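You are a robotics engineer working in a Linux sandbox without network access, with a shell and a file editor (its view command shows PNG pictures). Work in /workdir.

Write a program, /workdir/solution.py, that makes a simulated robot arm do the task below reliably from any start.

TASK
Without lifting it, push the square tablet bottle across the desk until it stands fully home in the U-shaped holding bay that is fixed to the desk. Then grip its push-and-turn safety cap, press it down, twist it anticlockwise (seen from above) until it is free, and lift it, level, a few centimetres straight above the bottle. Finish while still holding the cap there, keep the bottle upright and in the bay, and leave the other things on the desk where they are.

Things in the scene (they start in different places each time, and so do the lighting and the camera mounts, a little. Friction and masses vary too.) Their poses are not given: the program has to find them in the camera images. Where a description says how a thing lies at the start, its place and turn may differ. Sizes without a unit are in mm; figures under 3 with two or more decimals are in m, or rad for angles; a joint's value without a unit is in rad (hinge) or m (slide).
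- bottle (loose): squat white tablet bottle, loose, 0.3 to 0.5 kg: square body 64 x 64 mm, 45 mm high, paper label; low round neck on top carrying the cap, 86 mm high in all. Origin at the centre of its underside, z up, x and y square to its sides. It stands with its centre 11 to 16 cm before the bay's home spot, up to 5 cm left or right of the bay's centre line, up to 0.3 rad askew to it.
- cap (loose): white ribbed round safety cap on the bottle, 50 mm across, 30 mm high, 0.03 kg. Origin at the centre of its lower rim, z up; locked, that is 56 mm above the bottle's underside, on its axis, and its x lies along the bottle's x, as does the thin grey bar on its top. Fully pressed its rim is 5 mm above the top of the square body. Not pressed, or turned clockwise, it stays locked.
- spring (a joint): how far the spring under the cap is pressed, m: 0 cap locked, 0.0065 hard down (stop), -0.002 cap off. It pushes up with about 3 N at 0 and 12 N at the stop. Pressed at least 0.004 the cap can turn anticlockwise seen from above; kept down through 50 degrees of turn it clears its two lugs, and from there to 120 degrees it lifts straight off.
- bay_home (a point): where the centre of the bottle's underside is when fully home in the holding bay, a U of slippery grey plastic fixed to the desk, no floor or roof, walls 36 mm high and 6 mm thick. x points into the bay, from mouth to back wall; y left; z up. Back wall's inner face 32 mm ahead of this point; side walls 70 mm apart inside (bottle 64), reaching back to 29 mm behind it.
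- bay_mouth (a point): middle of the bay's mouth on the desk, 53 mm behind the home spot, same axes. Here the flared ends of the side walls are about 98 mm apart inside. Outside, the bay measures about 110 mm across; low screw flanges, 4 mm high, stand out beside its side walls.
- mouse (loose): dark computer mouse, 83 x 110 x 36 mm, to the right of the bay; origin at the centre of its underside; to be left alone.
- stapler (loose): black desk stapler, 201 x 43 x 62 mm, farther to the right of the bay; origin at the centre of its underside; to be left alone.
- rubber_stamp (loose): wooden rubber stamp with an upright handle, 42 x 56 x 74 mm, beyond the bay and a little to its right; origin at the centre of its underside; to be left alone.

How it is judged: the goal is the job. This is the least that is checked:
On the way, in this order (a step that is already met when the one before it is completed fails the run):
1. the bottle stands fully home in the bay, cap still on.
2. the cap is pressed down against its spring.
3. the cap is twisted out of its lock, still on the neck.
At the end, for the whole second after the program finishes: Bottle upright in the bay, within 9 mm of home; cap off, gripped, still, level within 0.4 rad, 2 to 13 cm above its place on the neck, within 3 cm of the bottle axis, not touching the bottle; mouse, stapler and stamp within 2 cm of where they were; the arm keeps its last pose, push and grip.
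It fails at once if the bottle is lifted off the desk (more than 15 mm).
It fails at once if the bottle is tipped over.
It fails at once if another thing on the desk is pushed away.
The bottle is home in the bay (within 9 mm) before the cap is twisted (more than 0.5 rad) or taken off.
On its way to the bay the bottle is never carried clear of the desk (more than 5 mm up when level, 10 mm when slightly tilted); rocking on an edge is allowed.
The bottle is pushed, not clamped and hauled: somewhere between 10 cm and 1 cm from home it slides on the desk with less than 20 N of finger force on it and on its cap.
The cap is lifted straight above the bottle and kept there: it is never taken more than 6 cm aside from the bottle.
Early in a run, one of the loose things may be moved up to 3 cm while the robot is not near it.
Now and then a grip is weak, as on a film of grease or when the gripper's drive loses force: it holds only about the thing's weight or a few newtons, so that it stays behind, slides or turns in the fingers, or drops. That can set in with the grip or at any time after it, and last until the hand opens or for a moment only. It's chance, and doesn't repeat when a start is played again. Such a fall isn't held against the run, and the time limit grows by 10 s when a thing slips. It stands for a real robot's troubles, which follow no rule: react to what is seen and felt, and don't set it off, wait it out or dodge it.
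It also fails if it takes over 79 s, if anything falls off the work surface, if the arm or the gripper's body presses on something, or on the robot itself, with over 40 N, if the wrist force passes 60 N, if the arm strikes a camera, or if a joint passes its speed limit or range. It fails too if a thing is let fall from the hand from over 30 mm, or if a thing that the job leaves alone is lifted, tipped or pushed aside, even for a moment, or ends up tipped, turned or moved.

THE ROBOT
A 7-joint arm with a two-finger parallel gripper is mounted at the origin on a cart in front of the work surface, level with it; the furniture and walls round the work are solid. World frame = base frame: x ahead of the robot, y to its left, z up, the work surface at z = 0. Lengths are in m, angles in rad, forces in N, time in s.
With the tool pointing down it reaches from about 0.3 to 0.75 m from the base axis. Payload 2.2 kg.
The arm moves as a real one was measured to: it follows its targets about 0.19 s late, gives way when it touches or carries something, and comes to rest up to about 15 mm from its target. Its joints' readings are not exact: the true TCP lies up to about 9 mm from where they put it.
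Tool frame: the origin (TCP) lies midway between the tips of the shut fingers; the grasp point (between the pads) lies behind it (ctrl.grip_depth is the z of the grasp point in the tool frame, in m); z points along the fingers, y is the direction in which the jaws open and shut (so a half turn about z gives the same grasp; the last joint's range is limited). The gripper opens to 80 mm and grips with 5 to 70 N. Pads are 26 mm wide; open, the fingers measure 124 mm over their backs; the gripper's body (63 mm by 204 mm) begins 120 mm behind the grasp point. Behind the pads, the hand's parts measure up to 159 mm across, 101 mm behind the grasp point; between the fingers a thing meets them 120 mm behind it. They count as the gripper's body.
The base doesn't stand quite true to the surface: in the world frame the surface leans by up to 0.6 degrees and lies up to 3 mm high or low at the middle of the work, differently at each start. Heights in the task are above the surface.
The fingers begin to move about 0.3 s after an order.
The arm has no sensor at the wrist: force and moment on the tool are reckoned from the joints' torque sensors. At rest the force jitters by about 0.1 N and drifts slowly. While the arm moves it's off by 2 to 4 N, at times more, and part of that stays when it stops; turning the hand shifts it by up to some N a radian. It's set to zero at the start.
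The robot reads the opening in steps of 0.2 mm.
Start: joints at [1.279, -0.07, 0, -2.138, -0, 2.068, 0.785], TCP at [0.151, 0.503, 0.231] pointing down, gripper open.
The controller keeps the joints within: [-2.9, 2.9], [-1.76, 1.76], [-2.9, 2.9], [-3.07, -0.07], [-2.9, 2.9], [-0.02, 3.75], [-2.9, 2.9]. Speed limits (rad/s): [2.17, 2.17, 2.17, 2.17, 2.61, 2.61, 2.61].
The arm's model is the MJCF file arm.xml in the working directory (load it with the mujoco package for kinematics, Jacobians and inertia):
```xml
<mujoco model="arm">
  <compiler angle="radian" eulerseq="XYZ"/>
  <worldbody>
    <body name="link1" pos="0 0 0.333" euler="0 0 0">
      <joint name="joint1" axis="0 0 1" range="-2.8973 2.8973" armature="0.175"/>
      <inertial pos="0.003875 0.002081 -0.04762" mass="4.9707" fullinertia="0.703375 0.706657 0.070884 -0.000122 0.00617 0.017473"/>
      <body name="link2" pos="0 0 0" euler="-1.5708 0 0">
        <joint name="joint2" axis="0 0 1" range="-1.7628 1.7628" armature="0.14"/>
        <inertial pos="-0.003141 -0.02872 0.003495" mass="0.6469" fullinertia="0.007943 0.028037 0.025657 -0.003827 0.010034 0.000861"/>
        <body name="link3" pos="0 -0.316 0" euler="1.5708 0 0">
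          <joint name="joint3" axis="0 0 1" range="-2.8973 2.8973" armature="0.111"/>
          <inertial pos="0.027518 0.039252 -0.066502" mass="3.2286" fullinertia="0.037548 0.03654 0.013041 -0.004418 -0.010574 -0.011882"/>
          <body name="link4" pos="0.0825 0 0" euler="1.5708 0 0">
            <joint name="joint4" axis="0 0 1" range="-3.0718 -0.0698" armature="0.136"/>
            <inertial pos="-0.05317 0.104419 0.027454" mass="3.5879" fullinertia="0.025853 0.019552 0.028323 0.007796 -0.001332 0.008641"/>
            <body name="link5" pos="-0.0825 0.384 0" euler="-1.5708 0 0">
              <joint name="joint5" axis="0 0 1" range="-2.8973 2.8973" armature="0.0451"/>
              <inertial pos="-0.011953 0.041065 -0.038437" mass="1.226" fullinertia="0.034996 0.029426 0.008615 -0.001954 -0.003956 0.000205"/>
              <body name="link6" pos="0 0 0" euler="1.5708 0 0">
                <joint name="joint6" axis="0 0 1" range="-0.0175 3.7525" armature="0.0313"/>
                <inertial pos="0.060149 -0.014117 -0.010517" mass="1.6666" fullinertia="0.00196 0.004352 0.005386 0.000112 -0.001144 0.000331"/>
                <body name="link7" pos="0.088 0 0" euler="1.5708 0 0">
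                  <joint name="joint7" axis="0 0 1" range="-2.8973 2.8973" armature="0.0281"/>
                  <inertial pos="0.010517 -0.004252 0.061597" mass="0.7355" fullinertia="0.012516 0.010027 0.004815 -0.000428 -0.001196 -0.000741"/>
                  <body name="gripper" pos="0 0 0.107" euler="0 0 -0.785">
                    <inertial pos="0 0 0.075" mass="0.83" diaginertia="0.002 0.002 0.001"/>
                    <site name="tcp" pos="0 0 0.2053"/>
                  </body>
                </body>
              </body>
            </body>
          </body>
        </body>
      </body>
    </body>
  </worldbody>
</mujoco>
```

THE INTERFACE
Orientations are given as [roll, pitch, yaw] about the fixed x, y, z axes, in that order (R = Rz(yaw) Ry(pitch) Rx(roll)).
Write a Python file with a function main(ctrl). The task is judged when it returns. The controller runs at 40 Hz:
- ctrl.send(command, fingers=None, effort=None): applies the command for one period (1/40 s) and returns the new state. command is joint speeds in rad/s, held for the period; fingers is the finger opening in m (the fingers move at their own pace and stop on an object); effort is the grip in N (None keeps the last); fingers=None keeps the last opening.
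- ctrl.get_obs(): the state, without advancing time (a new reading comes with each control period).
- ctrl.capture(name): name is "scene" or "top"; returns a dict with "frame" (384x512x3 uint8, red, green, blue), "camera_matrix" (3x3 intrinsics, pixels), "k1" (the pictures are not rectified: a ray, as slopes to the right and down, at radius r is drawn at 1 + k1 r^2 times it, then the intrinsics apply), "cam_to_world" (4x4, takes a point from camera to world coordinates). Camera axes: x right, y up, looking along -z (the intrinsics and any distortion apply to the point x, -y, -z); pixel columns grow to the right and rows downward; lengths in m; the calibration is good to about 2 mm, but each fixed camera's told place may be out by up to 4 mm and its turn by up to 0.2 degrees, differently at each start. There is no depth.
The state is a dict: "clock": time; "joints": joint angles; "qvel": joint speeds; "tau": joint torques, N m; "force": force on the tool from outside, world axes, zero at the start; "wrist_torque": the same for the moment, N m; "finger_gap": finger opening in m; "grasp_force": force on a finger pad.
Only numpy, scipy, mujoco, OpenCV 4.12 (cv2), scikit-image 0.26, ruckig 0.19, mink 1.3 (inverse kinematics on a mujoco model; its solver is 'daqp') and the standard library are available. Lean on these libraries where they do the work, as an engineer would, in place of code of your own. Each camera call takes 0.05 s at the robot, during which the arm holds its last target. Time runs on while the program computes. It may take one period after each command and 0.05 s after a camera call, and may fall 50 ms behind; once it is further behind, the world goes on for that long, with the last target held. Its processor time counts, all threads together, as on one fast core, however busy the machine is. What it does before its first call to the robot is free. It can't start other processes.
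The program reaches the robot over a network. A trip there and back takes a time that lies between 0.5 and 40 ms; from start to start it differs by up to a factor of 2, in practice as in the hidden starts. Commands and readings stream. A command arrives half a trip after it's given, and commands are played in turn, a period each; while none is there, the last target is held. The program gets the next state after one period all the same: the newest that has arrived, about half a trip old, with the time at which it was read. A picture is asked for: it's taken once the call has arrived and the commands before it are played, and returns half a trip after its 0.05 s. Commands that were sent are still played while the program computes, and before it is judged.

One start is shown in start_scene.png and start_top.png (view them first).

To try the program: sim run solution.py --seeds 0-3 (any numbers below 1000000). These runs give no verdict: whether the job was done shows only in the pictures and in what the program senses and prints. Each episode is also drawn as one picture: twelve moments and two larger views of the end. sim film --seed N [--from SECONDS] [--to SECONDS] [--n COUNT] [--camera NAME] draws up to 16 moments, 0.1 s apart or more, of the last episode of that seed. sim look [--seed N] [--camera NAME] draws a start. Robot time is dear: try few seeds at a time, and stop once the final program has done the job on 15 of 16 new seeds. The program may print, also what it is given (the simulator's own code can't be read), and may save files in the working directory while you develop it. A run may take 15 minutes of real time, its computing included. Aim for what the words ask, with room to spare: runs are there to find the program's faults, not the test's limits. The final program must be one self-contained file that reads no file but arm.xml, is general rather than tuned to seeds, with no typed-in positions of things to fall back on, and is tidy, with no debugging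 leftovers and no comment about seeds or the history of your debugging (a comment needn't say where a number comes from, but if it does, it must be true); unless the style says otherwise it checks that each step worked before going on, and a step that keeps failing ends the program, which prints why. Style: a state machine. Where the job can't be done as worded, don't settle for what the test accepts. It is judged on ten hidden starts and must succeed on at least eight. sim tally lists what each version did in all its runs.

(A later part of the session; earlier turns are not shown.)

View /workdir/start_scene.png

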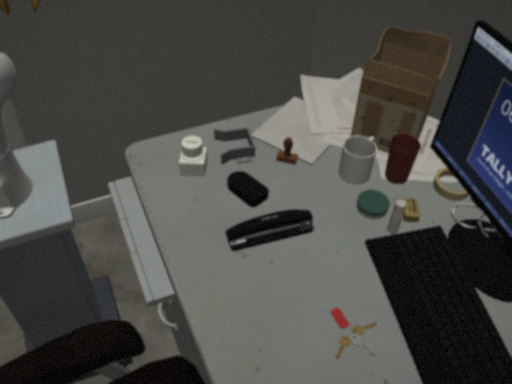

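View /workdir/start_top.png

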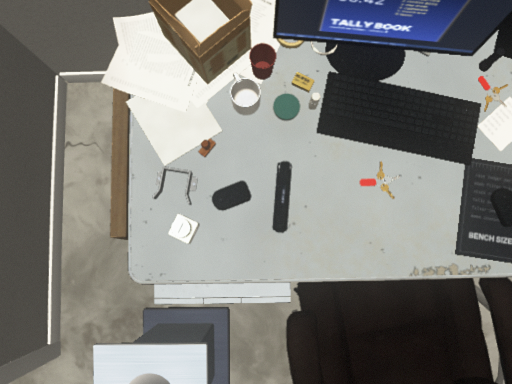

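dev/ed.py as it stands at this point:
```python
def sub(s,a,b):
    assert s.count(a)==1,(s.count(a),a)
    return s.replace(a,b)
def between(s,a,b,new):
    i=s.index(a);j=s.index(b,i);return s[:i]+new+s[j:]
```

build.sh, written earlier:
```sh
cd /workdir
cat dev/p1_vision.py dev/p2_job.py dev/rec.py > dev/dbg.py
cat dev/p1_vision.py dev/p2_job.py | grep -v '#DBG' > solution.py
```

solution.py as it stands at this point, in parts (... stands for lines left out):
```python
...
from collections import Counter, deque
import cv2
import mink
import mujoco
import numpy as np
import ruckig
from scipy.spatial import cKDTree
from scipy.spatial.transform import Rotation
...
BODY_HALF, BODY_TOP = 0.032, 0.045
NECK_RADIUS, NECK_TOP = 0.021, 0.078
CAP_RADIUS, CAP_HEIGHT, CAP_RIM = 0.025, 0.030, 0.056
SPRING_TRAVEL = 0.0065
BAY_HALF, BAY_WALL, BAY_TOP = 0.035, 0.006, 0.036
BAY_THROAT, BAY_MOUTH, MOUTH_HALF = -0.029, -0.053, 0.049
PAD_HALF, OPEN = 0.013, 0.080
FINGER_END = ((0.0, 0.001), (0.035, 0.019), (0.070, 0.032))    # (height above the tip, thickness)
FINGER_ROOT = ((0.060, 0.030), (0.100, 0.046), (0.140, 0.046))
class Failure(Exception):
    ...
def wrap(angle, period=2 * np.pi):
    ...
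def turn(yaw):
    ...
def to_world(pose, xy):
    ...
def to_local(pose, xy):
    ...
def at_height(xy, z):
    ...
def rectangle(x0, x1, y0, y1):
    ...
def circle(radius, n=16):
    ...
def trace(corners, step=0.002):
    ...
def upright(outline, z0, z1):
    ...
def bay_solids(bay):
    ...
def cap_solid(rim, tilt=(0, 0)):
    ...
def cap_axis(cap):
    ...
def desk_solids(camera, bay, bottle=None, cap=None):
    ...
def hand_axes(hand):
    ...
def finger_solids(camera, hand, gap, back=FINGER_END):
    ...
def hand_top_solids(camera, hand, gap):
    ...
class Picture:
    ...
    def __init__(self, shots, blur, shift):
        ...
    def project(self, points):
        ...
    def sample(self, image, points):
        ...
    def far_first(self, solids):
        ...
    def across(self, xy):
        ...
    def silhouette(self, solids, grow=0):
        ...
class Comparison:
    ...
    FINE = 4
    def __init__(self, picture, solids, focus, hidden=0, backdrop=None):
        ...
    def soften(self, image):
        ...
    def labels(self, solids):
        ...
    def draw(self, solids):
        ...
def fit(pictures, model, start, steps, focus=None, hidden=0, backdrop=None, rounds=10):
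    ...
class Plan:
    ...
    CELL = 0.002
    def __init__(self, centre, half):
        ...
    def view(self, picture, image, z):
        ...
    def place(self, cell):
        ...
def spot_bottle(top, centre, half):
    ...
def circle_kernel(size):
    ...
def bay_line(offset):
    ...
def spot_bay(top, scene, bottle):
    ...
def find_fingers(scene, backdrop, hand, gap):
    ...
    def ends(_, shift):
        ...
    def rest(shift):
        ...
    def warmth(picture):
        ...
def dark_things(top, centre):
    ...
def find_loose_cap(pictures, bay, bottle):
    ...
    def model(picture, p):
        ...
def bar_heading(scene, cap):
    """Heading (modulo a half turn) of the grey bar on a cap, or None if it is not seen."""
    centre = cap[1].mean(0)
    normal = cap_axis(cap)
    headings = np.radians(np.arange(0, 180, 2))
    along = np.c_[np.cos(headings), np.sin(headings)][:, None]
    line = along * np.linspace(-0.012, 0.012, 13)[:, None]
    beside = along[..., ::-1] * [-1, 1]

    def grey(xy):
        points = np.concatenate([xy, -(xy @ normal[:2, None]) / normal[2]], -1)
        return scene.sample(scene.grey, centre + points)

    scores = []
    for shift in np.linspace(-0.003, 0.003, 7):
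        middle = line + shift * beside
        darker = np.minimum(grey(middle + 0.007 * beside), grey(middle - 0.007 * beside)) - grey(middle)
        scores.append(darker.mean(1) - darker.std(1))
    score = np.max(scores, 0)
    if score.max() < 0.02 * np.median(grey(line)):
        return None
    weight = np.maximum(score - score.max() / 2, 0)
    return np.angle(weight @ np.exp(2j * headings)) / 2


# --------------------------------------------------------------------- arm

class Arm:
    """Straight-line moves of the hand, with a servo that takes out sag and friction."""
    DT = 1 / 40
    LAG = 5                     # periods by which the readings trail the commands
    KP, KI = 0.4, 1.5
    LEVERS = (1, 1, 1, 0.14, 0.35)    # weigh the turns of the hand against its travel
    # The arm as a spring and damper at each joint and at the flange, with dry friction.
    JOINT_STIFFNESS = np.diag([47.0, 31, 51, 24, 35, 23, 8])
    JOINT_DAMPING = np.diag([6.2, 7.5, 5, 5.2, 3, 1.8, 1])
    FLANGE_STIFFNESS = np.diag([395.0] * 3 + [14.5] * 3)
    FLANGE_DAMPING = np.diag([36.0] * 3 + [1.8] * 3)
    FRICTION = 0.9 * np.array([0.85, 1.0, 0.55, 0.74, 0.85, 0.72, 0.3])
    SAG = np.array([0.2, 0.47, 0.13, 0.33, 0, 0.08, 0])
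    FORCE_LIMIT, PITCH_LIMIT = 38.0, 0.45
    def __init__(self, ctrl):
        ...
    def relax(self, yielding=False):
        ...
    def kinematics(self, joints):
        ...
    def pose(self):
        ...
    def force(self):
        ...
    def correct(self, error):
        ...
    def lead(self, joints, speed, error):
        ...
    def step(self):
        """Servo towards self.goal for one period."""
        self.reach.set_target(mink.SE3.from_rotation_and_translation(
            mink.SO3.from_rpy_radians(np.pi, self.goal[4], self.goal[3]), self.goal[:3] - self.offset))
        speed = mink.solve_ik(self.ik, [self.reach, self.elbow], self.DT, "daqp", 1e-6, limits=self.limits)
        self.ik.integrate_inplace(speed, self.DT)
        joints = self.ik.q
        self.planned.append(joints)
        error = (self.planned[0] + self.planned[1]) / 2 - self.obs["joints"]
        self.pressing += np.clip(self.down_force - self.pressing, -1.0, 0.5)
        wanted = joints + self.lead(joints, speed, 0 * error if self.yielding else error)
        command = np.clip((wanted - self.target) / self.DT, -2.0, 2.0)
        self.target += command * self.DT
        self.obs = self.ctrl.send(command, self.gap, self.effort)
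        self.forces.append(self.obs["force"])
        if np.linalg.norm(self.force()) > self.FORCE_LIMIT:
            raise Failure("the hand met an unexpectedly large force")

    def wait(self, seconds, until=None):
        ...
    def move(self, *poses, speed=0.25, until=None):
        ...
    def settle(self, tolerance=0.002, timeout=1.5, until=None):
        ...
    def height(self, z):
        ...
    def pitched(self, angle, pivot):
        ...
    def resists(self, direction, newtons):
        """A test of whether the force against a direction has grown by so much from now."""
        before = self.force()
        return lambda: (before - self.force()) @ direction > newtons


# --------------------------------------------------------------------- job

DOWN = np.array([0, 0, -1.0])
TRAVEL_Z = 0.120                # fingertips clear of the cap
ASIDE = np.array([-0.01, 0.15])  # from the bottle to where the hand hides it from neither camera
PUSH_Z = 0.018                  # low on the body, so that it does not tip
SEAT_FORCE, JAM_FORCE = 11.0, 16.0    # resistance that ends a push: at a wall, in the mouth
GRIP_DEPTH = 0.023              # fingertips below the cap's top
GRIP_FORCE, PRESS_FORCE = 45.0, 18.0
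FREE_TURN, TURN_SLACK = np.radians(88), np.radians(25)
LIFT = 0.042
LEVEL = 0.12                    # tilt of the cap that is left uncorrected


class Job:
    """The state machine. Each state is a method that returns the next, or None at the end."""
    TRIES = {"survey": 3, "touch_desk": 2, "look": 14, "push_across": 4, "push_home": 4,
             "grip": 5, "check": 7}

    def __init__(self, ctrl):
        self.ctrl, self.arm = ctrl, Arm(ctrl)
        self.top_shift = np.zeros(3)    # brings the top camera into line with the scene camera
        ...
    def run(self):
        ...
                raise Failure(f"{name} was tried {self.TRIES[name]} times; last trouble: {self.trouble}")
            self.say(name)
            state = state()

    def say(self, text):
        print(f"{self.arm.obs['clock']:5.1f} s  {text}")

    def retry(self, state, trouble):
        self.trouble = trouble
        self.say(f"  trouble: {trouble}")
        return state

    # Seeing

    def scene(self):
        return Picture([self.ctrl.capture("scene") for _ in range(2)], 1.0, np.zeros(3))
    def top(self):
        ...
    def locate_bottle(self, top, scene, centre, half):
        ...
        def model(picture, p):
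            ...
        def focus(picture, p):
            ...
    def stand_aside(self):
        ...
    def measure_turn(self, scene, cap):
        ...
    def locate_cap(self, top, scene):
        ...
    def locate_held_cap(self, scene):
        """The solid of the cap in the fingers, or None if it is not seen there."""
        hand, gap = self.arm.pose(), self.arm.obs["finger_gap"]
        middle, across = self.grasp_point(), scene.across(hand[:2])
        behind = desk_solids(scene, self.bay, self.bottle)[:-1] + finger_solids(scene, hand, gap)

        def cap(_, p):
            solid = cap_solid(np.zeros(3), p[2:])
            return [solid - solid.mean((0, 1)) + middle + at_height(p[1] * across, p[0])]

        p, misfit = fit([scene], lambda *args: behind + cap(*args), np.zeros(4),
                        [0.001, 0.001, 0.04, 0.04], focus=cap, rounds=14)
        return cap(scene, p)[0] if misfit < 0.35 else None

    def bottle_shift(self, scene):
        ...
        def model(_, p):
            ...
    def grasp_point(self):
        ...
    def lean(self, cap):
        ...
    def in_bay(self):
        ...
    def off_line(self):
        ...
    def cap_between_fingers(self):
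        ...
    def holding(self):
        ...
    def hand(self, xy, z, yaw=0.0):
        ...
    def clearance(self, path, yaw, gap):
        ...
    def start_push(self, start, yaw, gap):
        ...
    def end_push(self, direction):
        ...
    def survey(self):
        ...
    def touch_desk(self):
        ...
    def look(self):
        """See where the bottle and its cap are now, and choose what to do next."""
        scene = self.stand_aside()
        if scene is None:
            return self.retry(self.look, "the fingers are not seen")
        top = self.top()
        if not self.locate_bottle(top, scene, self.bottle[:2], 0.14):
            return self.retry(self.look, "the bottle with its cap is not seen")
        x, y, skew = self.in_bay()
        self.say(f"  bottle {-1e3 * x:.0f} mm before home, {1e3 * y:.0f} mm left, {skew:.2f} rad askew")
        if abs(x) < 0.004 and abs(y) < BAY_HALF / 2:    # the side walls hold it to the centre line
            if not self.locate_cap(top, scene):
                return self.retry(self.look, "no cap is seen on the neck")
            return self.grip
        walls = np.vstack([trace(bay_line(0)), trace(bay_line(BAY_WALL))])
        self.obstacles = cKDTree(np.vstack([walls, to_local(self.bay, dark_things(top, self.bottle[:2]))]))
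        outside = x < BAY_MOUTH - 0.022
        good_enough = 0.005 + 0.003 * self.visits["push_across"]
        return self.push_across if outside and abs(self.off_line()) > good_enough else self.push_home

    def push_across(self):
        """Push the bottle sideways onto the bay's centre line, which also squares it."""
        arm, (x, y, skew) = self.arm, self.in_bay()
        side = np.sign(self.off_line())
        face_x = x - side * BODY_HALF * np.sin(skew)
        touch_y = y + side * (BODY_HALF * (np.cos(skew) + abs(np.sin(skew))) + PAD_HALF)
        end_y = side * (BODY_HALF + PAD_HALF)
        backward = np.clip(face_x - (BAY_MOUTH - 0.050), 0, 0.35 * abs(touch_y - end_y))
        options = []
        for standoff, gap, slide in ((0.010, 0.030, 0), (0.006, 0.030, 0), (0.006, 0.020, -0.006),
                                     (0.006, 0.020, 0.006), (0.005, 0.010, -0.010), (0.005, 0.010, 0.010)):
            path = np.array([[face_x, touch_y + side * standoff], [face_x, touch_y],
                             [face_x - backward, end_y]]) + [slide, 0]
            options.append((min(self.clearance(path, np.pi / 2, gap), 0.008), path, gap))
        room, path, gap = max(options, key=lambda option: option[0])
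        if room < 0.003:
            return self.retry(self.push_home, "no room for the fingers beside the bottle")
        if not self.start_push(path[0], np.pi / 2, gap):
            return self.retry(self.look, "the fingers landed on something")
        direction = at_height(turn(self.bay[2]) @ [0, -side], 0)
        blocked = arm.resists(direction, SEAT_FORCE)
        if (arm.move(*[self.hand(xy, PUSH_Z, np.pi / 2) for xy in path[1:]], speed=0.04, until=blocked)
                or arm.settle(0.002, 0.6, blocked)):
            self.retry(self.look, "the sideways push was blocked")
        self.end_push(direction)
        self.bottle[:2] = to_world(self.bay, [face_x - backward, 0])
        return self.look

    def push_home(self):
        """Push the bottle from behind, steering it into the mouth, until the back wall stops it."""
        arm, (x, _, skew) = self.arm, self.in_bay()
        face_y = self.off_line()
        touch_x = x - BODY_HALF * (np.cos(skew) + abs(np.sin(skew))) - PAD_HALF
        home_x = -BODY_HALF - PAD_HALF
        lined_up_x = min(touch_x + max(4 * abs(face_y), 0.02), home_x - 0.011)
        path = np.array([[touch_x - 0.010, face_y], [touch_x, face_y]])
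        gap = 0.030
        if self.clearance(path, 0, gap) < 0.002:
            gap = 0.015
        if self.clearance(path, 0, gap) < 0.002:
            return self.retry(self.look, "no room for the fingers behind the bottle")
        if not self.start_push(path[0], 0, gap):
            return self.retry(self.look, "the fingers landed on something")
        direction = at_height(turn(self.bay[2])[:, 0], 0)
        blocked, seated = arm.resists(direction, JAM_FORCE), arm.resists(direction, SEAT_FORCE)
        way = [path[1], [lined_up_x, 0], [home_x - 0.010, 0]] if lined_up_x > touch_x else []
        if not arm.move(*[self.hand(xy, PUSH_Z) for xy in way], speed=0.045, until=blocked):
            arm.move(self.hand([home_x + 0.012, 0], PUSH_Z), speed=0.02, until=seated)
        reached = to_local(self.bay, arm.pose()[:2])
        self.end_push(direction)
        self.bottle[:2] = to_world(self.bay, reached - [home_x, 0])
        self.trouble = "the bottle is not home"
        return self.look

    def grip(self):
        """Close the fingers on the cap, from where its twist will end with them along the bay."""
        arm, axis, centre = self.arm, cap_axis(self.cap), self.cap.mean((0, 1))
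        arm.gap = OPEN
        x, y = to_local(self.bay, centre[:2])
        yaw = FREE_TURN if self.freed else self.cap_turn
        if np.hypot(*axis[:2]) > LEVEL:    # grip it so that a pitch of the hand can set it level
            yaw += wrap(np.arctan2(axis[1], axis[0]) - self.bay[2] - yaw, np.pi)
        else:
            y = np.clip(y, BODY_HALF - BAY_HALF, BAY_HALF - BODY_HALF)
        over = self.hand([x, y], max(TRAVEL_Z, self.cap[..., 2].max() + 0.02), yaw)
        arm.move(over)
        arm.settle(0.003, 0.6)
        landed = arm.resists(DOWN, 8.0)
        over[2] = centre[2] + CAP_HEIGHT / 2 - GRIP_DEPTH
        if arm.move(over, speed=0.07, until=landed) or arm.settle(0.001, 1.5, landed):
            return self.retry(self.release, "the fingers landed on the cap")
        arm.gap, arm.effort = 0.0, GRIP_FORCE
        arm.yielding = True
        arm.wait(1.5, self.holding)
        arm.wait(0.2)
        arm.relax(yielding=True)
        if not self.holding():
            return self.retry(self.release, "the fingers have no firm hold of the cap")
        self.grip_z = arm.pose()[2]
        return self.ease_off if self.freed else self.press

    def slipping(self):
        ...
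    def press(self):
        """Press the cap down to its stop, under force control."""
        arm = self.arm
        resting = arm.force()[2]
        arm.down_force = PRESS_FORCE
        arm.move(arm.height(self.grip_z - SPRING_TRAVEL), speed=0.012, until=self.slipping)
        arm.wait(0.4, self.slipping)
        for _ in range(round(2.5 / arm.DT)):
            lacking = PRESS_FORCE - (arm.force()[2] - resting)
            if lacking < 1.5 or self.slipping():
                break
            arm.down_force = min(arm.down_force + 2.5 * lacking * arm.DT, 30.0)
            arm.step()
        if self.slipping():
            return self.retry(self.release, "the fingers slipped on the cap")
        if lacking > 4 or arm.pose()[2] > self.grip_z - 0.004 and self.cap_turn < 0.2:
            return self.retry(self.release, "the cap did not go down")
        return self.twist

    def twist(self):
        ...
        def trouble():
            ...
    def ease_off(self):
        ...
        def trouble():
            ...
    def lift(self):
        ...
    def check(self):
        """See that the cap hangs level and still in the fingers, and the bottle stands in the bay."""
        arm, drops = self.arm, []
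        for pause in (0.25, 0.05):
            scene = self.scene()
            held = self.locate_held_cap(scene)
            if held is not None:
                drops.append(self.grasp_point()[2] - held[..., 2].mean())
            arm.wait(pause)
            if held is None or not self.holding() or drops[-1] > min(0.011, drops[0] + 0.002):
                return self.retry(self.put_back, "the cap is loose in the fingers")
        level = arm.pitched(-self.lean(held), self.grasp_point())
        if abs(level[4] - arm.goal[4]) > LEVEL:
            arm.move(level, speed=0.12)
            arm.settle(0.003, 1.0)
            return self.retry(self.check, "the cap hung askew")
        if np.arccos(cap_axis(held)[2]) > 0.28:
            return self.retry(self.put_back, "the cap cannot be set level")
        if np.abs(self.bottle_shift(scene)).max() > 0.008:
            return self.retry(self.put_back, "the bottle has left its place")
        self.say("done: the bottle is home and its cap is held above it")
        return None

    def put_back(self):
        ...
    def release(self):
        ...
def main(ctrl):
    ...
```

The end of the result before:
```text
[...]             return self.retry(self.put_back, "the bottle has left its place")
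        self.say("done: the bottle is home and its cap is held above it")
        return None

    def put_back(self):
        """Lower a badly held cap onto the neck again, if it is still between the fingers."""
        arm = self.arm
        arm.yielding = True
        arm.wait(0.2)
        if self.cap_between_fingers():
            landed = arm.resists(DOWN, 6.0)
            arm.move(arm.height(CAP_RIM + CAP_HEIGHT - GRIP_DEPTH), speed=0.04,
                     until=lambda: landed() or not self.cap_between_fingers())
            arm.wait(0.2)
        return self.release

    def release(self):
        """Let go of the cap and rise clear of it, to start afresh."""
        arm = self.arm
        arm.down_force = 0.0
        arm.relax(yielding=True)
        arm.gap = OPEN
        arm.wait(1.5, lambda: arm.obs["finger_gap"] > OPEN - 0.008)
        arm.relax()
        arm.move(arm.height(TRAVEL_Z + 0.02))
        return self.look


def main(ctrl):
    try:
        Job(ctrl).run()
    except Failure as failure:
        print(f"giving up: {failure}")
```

```bash
cd /workdir; python - <<'E'
import sys;sys.path.insert(0,'dev')
from ed import *
s=open('dev/p2_job.py').read()
s=sub(s,'''            yaw += wrap(np.arctan2(axis[1], axis[0]) - self.bay[2] - yaw, np.pi)
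''','''            heading = EASY_YAW + wrap(np.arctan2(axis[1], axis[0]) - EASY_YAW, np.pi)
            yaw = heading - self.bay[2]
''')
s=between(s,'DOWN = np.array','class Job','''DOWN = np.array([0, 0, -1.0])
ASIDE = np.array([-0.01, 0.15])     # from the bottle to where the hand hides it from neither camera
EASY_YAW = 0.8                      # hand heading that puts the last joint near mid-range
TRAVEL_Z = 0.120                    # fingertips clear of the cap
PUSH_Z = 0.018                      # low on the body, so that it does not tip
SEAT_FORCE, JAM_FORCE = 11.0, 16.0  # resistance that ends a push: at a wall, in the mouth
GRIP_DEPTH = 0.023                  # fingertips below the cap's top
GRIP_FORCE, PRESS_FORCE = 45.0, 18.0
FREE_TURN, TURN_SLACK = np.radians(88), np.radians(25)
LIFT = 0.042                        # of the cap above its place on the neck
LEVEL = 0.12                        # tilt of the cap that is left uncorrected


''')
s=sub(s,'    FORCE_LIMIT, PITCH_LIMIT','    SPEED_LIMIT = np.array([1.7] * 4 + [2.0] * 3)\n    FORCE_LIMIT, PITCH_LIMIT')
s=sub(s,'self.DT, -2.0, 2.0)','self.DT, -self.SPEED_LIMIT, self.SPEED_LIMIT)')
s=sub(s,'''    def retry(self, state, trouble):
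        self.trouble = trouble
        self.say(f"  trouble: {trouble}")
''','''    def note(self, trouble):
        self.trouble = trouble
        self.say(f"  trouble: {trouble}")

    def retry(self, state, trouble):
        self.note(trouble)
''')
s=sub(s,'self.retry(self.look, "the sideways push was blocked")','self.note("the sideways push was blocked")')
s=sub(s,'''        if not arm.move(*[self.hand(xy, PUSH_Z) for xy in way], speed=0.045, until=blocked):
''','''        if arm.move(*[self.hand(xy, PUSH_Z) for xy in way], speed=0.045, until=blocked):
            self.note("the bottle jammed on its way in")
        else:
''')
s=sub(s,'        self.trouble = "the bottle is not home"\n','')
s=sub(s,'''        walls = np.vstack''','''        self.trouble = "the bottle is not home"
        walls = np.vstack''')
s=sub(s,'if misfit < 0.35 else','if misfit < 0.45 else')
s=sub(s,'''        if lacking > 4 or arm.pose()[2] > self.grip_z - 0.004 and self.cap_turn < 0.2:
''','''        locked = self.cap_turn < 0.2    # a part-turned cap is already held partly down by its lugs
        if lacking > 4 or (locked and self.grip_z - arm.pose()[2] < 0.004):
''')
s=sub(s,'''        if np.arccos(cap_axis(held)[2]) > 0.28:''','''        tilt = np.arccos(cap_axis(held)[2])
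        if tilt > 0.28:''')
s=sub(s,'''        self.say("done: the bottle is home and its cap is held above it")''','''        height = held[0, :, 2].mean() - CAP_RIM
        self.say(f"done: cap held {1e3 * height:.0f} mm above its place, {tilt:.2f} rad from level")''')
s=sub(s,'''        options = []
''','''        options = []    # the first with room to spare is taken, or else the roomiest
''')
s=sub(s,'''        backward = np.clip''','''        # A bottle close to the mouth is also eased back, to pass the end of the side wall.
        backward = np.clip''')
open('dev/p2_job.py','w').write(s)
E
sh dev/build.sh; python -m pyflakes solution.py 2>&1 | head; awk 'length>110' solution.py; wc -l solution.py; sim run solution.py --seeds 100-107
```

```text
    starts.sort(key=lambda p: sum(Comparison(picture, model(picture, p), space).misfit for picture in pictures))
1079 solution.py
seed 100: ran (40.8 s, 0.46 s of it while the program computed)
  peaks (forces smoothed over 0.04 s; joint_speed as a share of its limit): {'wrist_N': 20.94, 'joint_speed': 0.77}
  printed:
      0.0 s  survey
      0.0 s  touch_desk
      9.2 s  look
     11.0 s    bottle 115 mm before home, 9 mm left, 0.24 rad askew
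     11.0 s  push_across
     17.1 s  look
     18.7 s    bottle 117 mm before home, -0 mm left, 0.08 rad askew
     18.7 s  push_home
     27.7 s  look
     29.1 s    bottle -1 mm before home, -1 mm left, -0.00 rad askew
     29.1 s  grip
     32.8 s  press
     33.9 s  twist
     37.1 s  ease_off
     37.8 s  lift
     38.9 s  check
     39.5 s  done: cap held 42 mm above its place, 0.03 rad from level
seed 101: ran (42.73 s, 0.23 s of it while the program computed)
  peaks (forces smoothed over 0.04 s; joint_speed as a share of its limit): {'wrist_N': 23.72, 'joint_speed': 0.77}
  printed:
      0.0 s  survey
      0.0 s  touch_desk
      9.2 s  look
     11.2 s    bottle 144 mm before home, 39 mm left, -0.07 rad askew
     11.2 s  push_across
     18.1 s  look
     19.9 s    bottle 141 mm before home, 1 mm left, 0.01 rad askew
     19.9 s  push_home
     29.5 s  look
     30.9 s    bottle 1 mm before home, 2 mm left, 0.01 rad askew
     30.9 s  grip
     34.7 s  press
     35.8 s  twist
     38.9 s  ease_off
     39.6 s  lift
     40.8 s  check
     41.4 s  done: cap held 42 mm above its place, 0.03 rad from level
seed 102: ran (41.29 s, 0.33 s of it while the program computed)
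  peaks (forces smoothed over 0.04 s; joint_speed as a share of its limit): {'wrist_N': 22.41, 'joint_speed': 0.73}
  printed:
      0.0 s  survey
      0.0 s  touch_desk
      9.2 s  look
     11.0 s    bottle 127 mm before home, -6 mm left, 0.05 rad askew
     11.0 s  push_across
     17.1 s  look
     18.9 s    bottle 126 mm before home, 0 mm left, -0.01 rad askew
     18.9 s  push_home
     28.0 s  look
     29.4 s    bottle -1 mm before home, 1 mm left, 0.00 rad askew
     29.4 s  grip
     33.2 s  press
     34.3 s  twist
     37.5 s  ease_off
     38.2 s  lift
     39.4 s  check
     40.0 s  done: cap held 44 mm above its place, 0.05 rad from level
seed 103: ran (42.11 s, 0.37 s of it while the program computed)
  peaks (forces smoothed over 0.04 s; joint_speed as a share of its limit): {'wrist_N': 25.6, 'joint_speed': 0.77}
  printed:
      0.0 s  survey
      0.0 s  touch_desk
      9.2 s  look
     10.9 s    bottle 119 mm before home, -41 mm left, 0.11 rad askew
     10.9 s  push_across
     18.1 s  look
     19.9 s    bottle 117 mm before home, 1 mm left, 0.01 rad askew
     19.9 s  push_home
     28.9 s  look
     30.3 s    bottle -0 mm before home, 2 mm left, 0.00 rad askew
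     30.3 s  grip
     34.1 s  press
     35.1 s  twist
     38.3 s  ease_off
     39.0 s  lift
     40.2 s  check
     40.8 s  done: cap held 45 mm above its place, 0.01 rad from level
seed 104: ran (41.28 s, 0.37 s of it while the program computed)
  peaks (forces smoothed over 0.04 s; joint_speed as a share of its limit): {'wrist_N': 19.54, 'joint_speed': 0.77}
  printed:
      0.0 s  survey
      0.0 s  touch_desk
      8.9 s  look
     10.8 s    bottle 138 mm before home, 23 mm left, -0.06 rad askew
     10.8 s  push_across
     17.1 s  look
     18.7 s    bottle 137 mm before home, 1 mm left, -0.01 rad askew
     18.7 s  push_home
     28.0 s  look
     29.4 s    bottle -1 mm before home, -0 mm left, -0.01 rad askew
     29.4 s  grip
     33.3 s  press
     34.3 s  twist
     37.5 s  ease_off
     38.2 s  lift
     39.4 s  check
     40.0 s  done: cap held 44 mm above its place, 0.02 rad from level
seed 105: ran (41.76 s, 0.51 s of it while the program computed)
  peaks (forces smoothed over 0.04 s; joint_speed as a share of its limit): {'wrist_N': 22.48, 'joint_speed': 0.77}
  printed:
      0.0 s  survey
      0.0 s  touch_desk
      8.8 s  look
     10.6 s    bottle 139 mm before home, -31 mm left, 0.03 rad askew
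     10.6 s  push_across
     17.4 s  look
     19.2 s    bottle 139 mm before home, -1 mm left, -0.00 rad askew
     19.2 s  push_home
     28.4 s  look
     29.8 s    bottle -0 mm before home, 0 mm left, 0.00 rad askew
     29.8 s  grip
     33.7 s  press
     34.8 s  twist
     38.0 s  ease_off
     38.7 s  lift
     39.9 s  check
     40.4 s  done: cap held 40 mm above its place, 0.03 rad from level
seed 106: ran (42.71 s, 0.54 s of it while the program computed)
  peaks (forces smoothed over 0.04 s; joint_speed as a share of its limit): {'wrist_N': 23.46, 'joint_speed': 0.76}
  printed:
      0.0 s  survey
      0.0 s  touch_desk
      9.5 s  look
     11.3 s    bottle 117 mm before home, -38 mm left, -0.17 rad askew
     11.3 s  push_across
     18.4 s  look
     20.4 s    bottle 121 mm before home, 0 mm left, 0.01 rad askew
     20.4 s  push_home
     29.5 s  look
     30.9 s    bottle 1 mm before home, 2 mm left, -0.02 rad askew
     30.9 s  grip
     34.7 s  press
     35.8 s  twist
     39.0 s  ease_off
     39.7 s  lift
     40.8 s  check
     41.4 s  done: cap held 43 mm above its place, 0.03 rad from level
seed 107: ran (42.47 s, 0.38 s of it while the program computed)
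  peaks (forces smoothed over 0.04 s; joint_speed as a share of its limit): {'wrist_N': 22.62, 'joint_speed': 0.72}
  printed:
      0.0 s  survey
      0.0 s  touch_desk
      9.3 s  look
     11.1 s    bottle 133 mm before home, -43 mm left, 0.29 rad askew
     11.1 s  push_across
     18.3 s  look
     20.1 s    bottle 126 mm before home, 3 mm left, 0.00 rad askew
     20.1 s  push_home
     29.2 s  look
     30.5 s    bottle -1 mm before home, 1 mm left, -0.00 rad askew
     30.5 s  grip
     34.4 s  press
     35.5 s  twist
     38.6 s  ease_off
     39.4 s  lift
     40.5 s  check
     41.1 s  done: cap held 45 mm above its place, 0.02 rad from level
seed 100 drawn, picture: /workdir/pics/film_38_100.png
seed 101 drawn, picture: /workdir/pics/film_38_101.png
seed 102 drawn, picture: /workdir/pics/film_38_102.png
seed 103 drawn, picture: /workdir/pics/film_38_103.png
seed 104 drawn, picture: /workdir/pics/film_38_104.png
seed 105 drawn, picture: /workdir/pics/film_38_105.png
seed 106 drawn, picture: /workdir/pics/film_38_106.png
seed 107 drawn, picture: /workdir/pics/film_38_107.png
8 run
```

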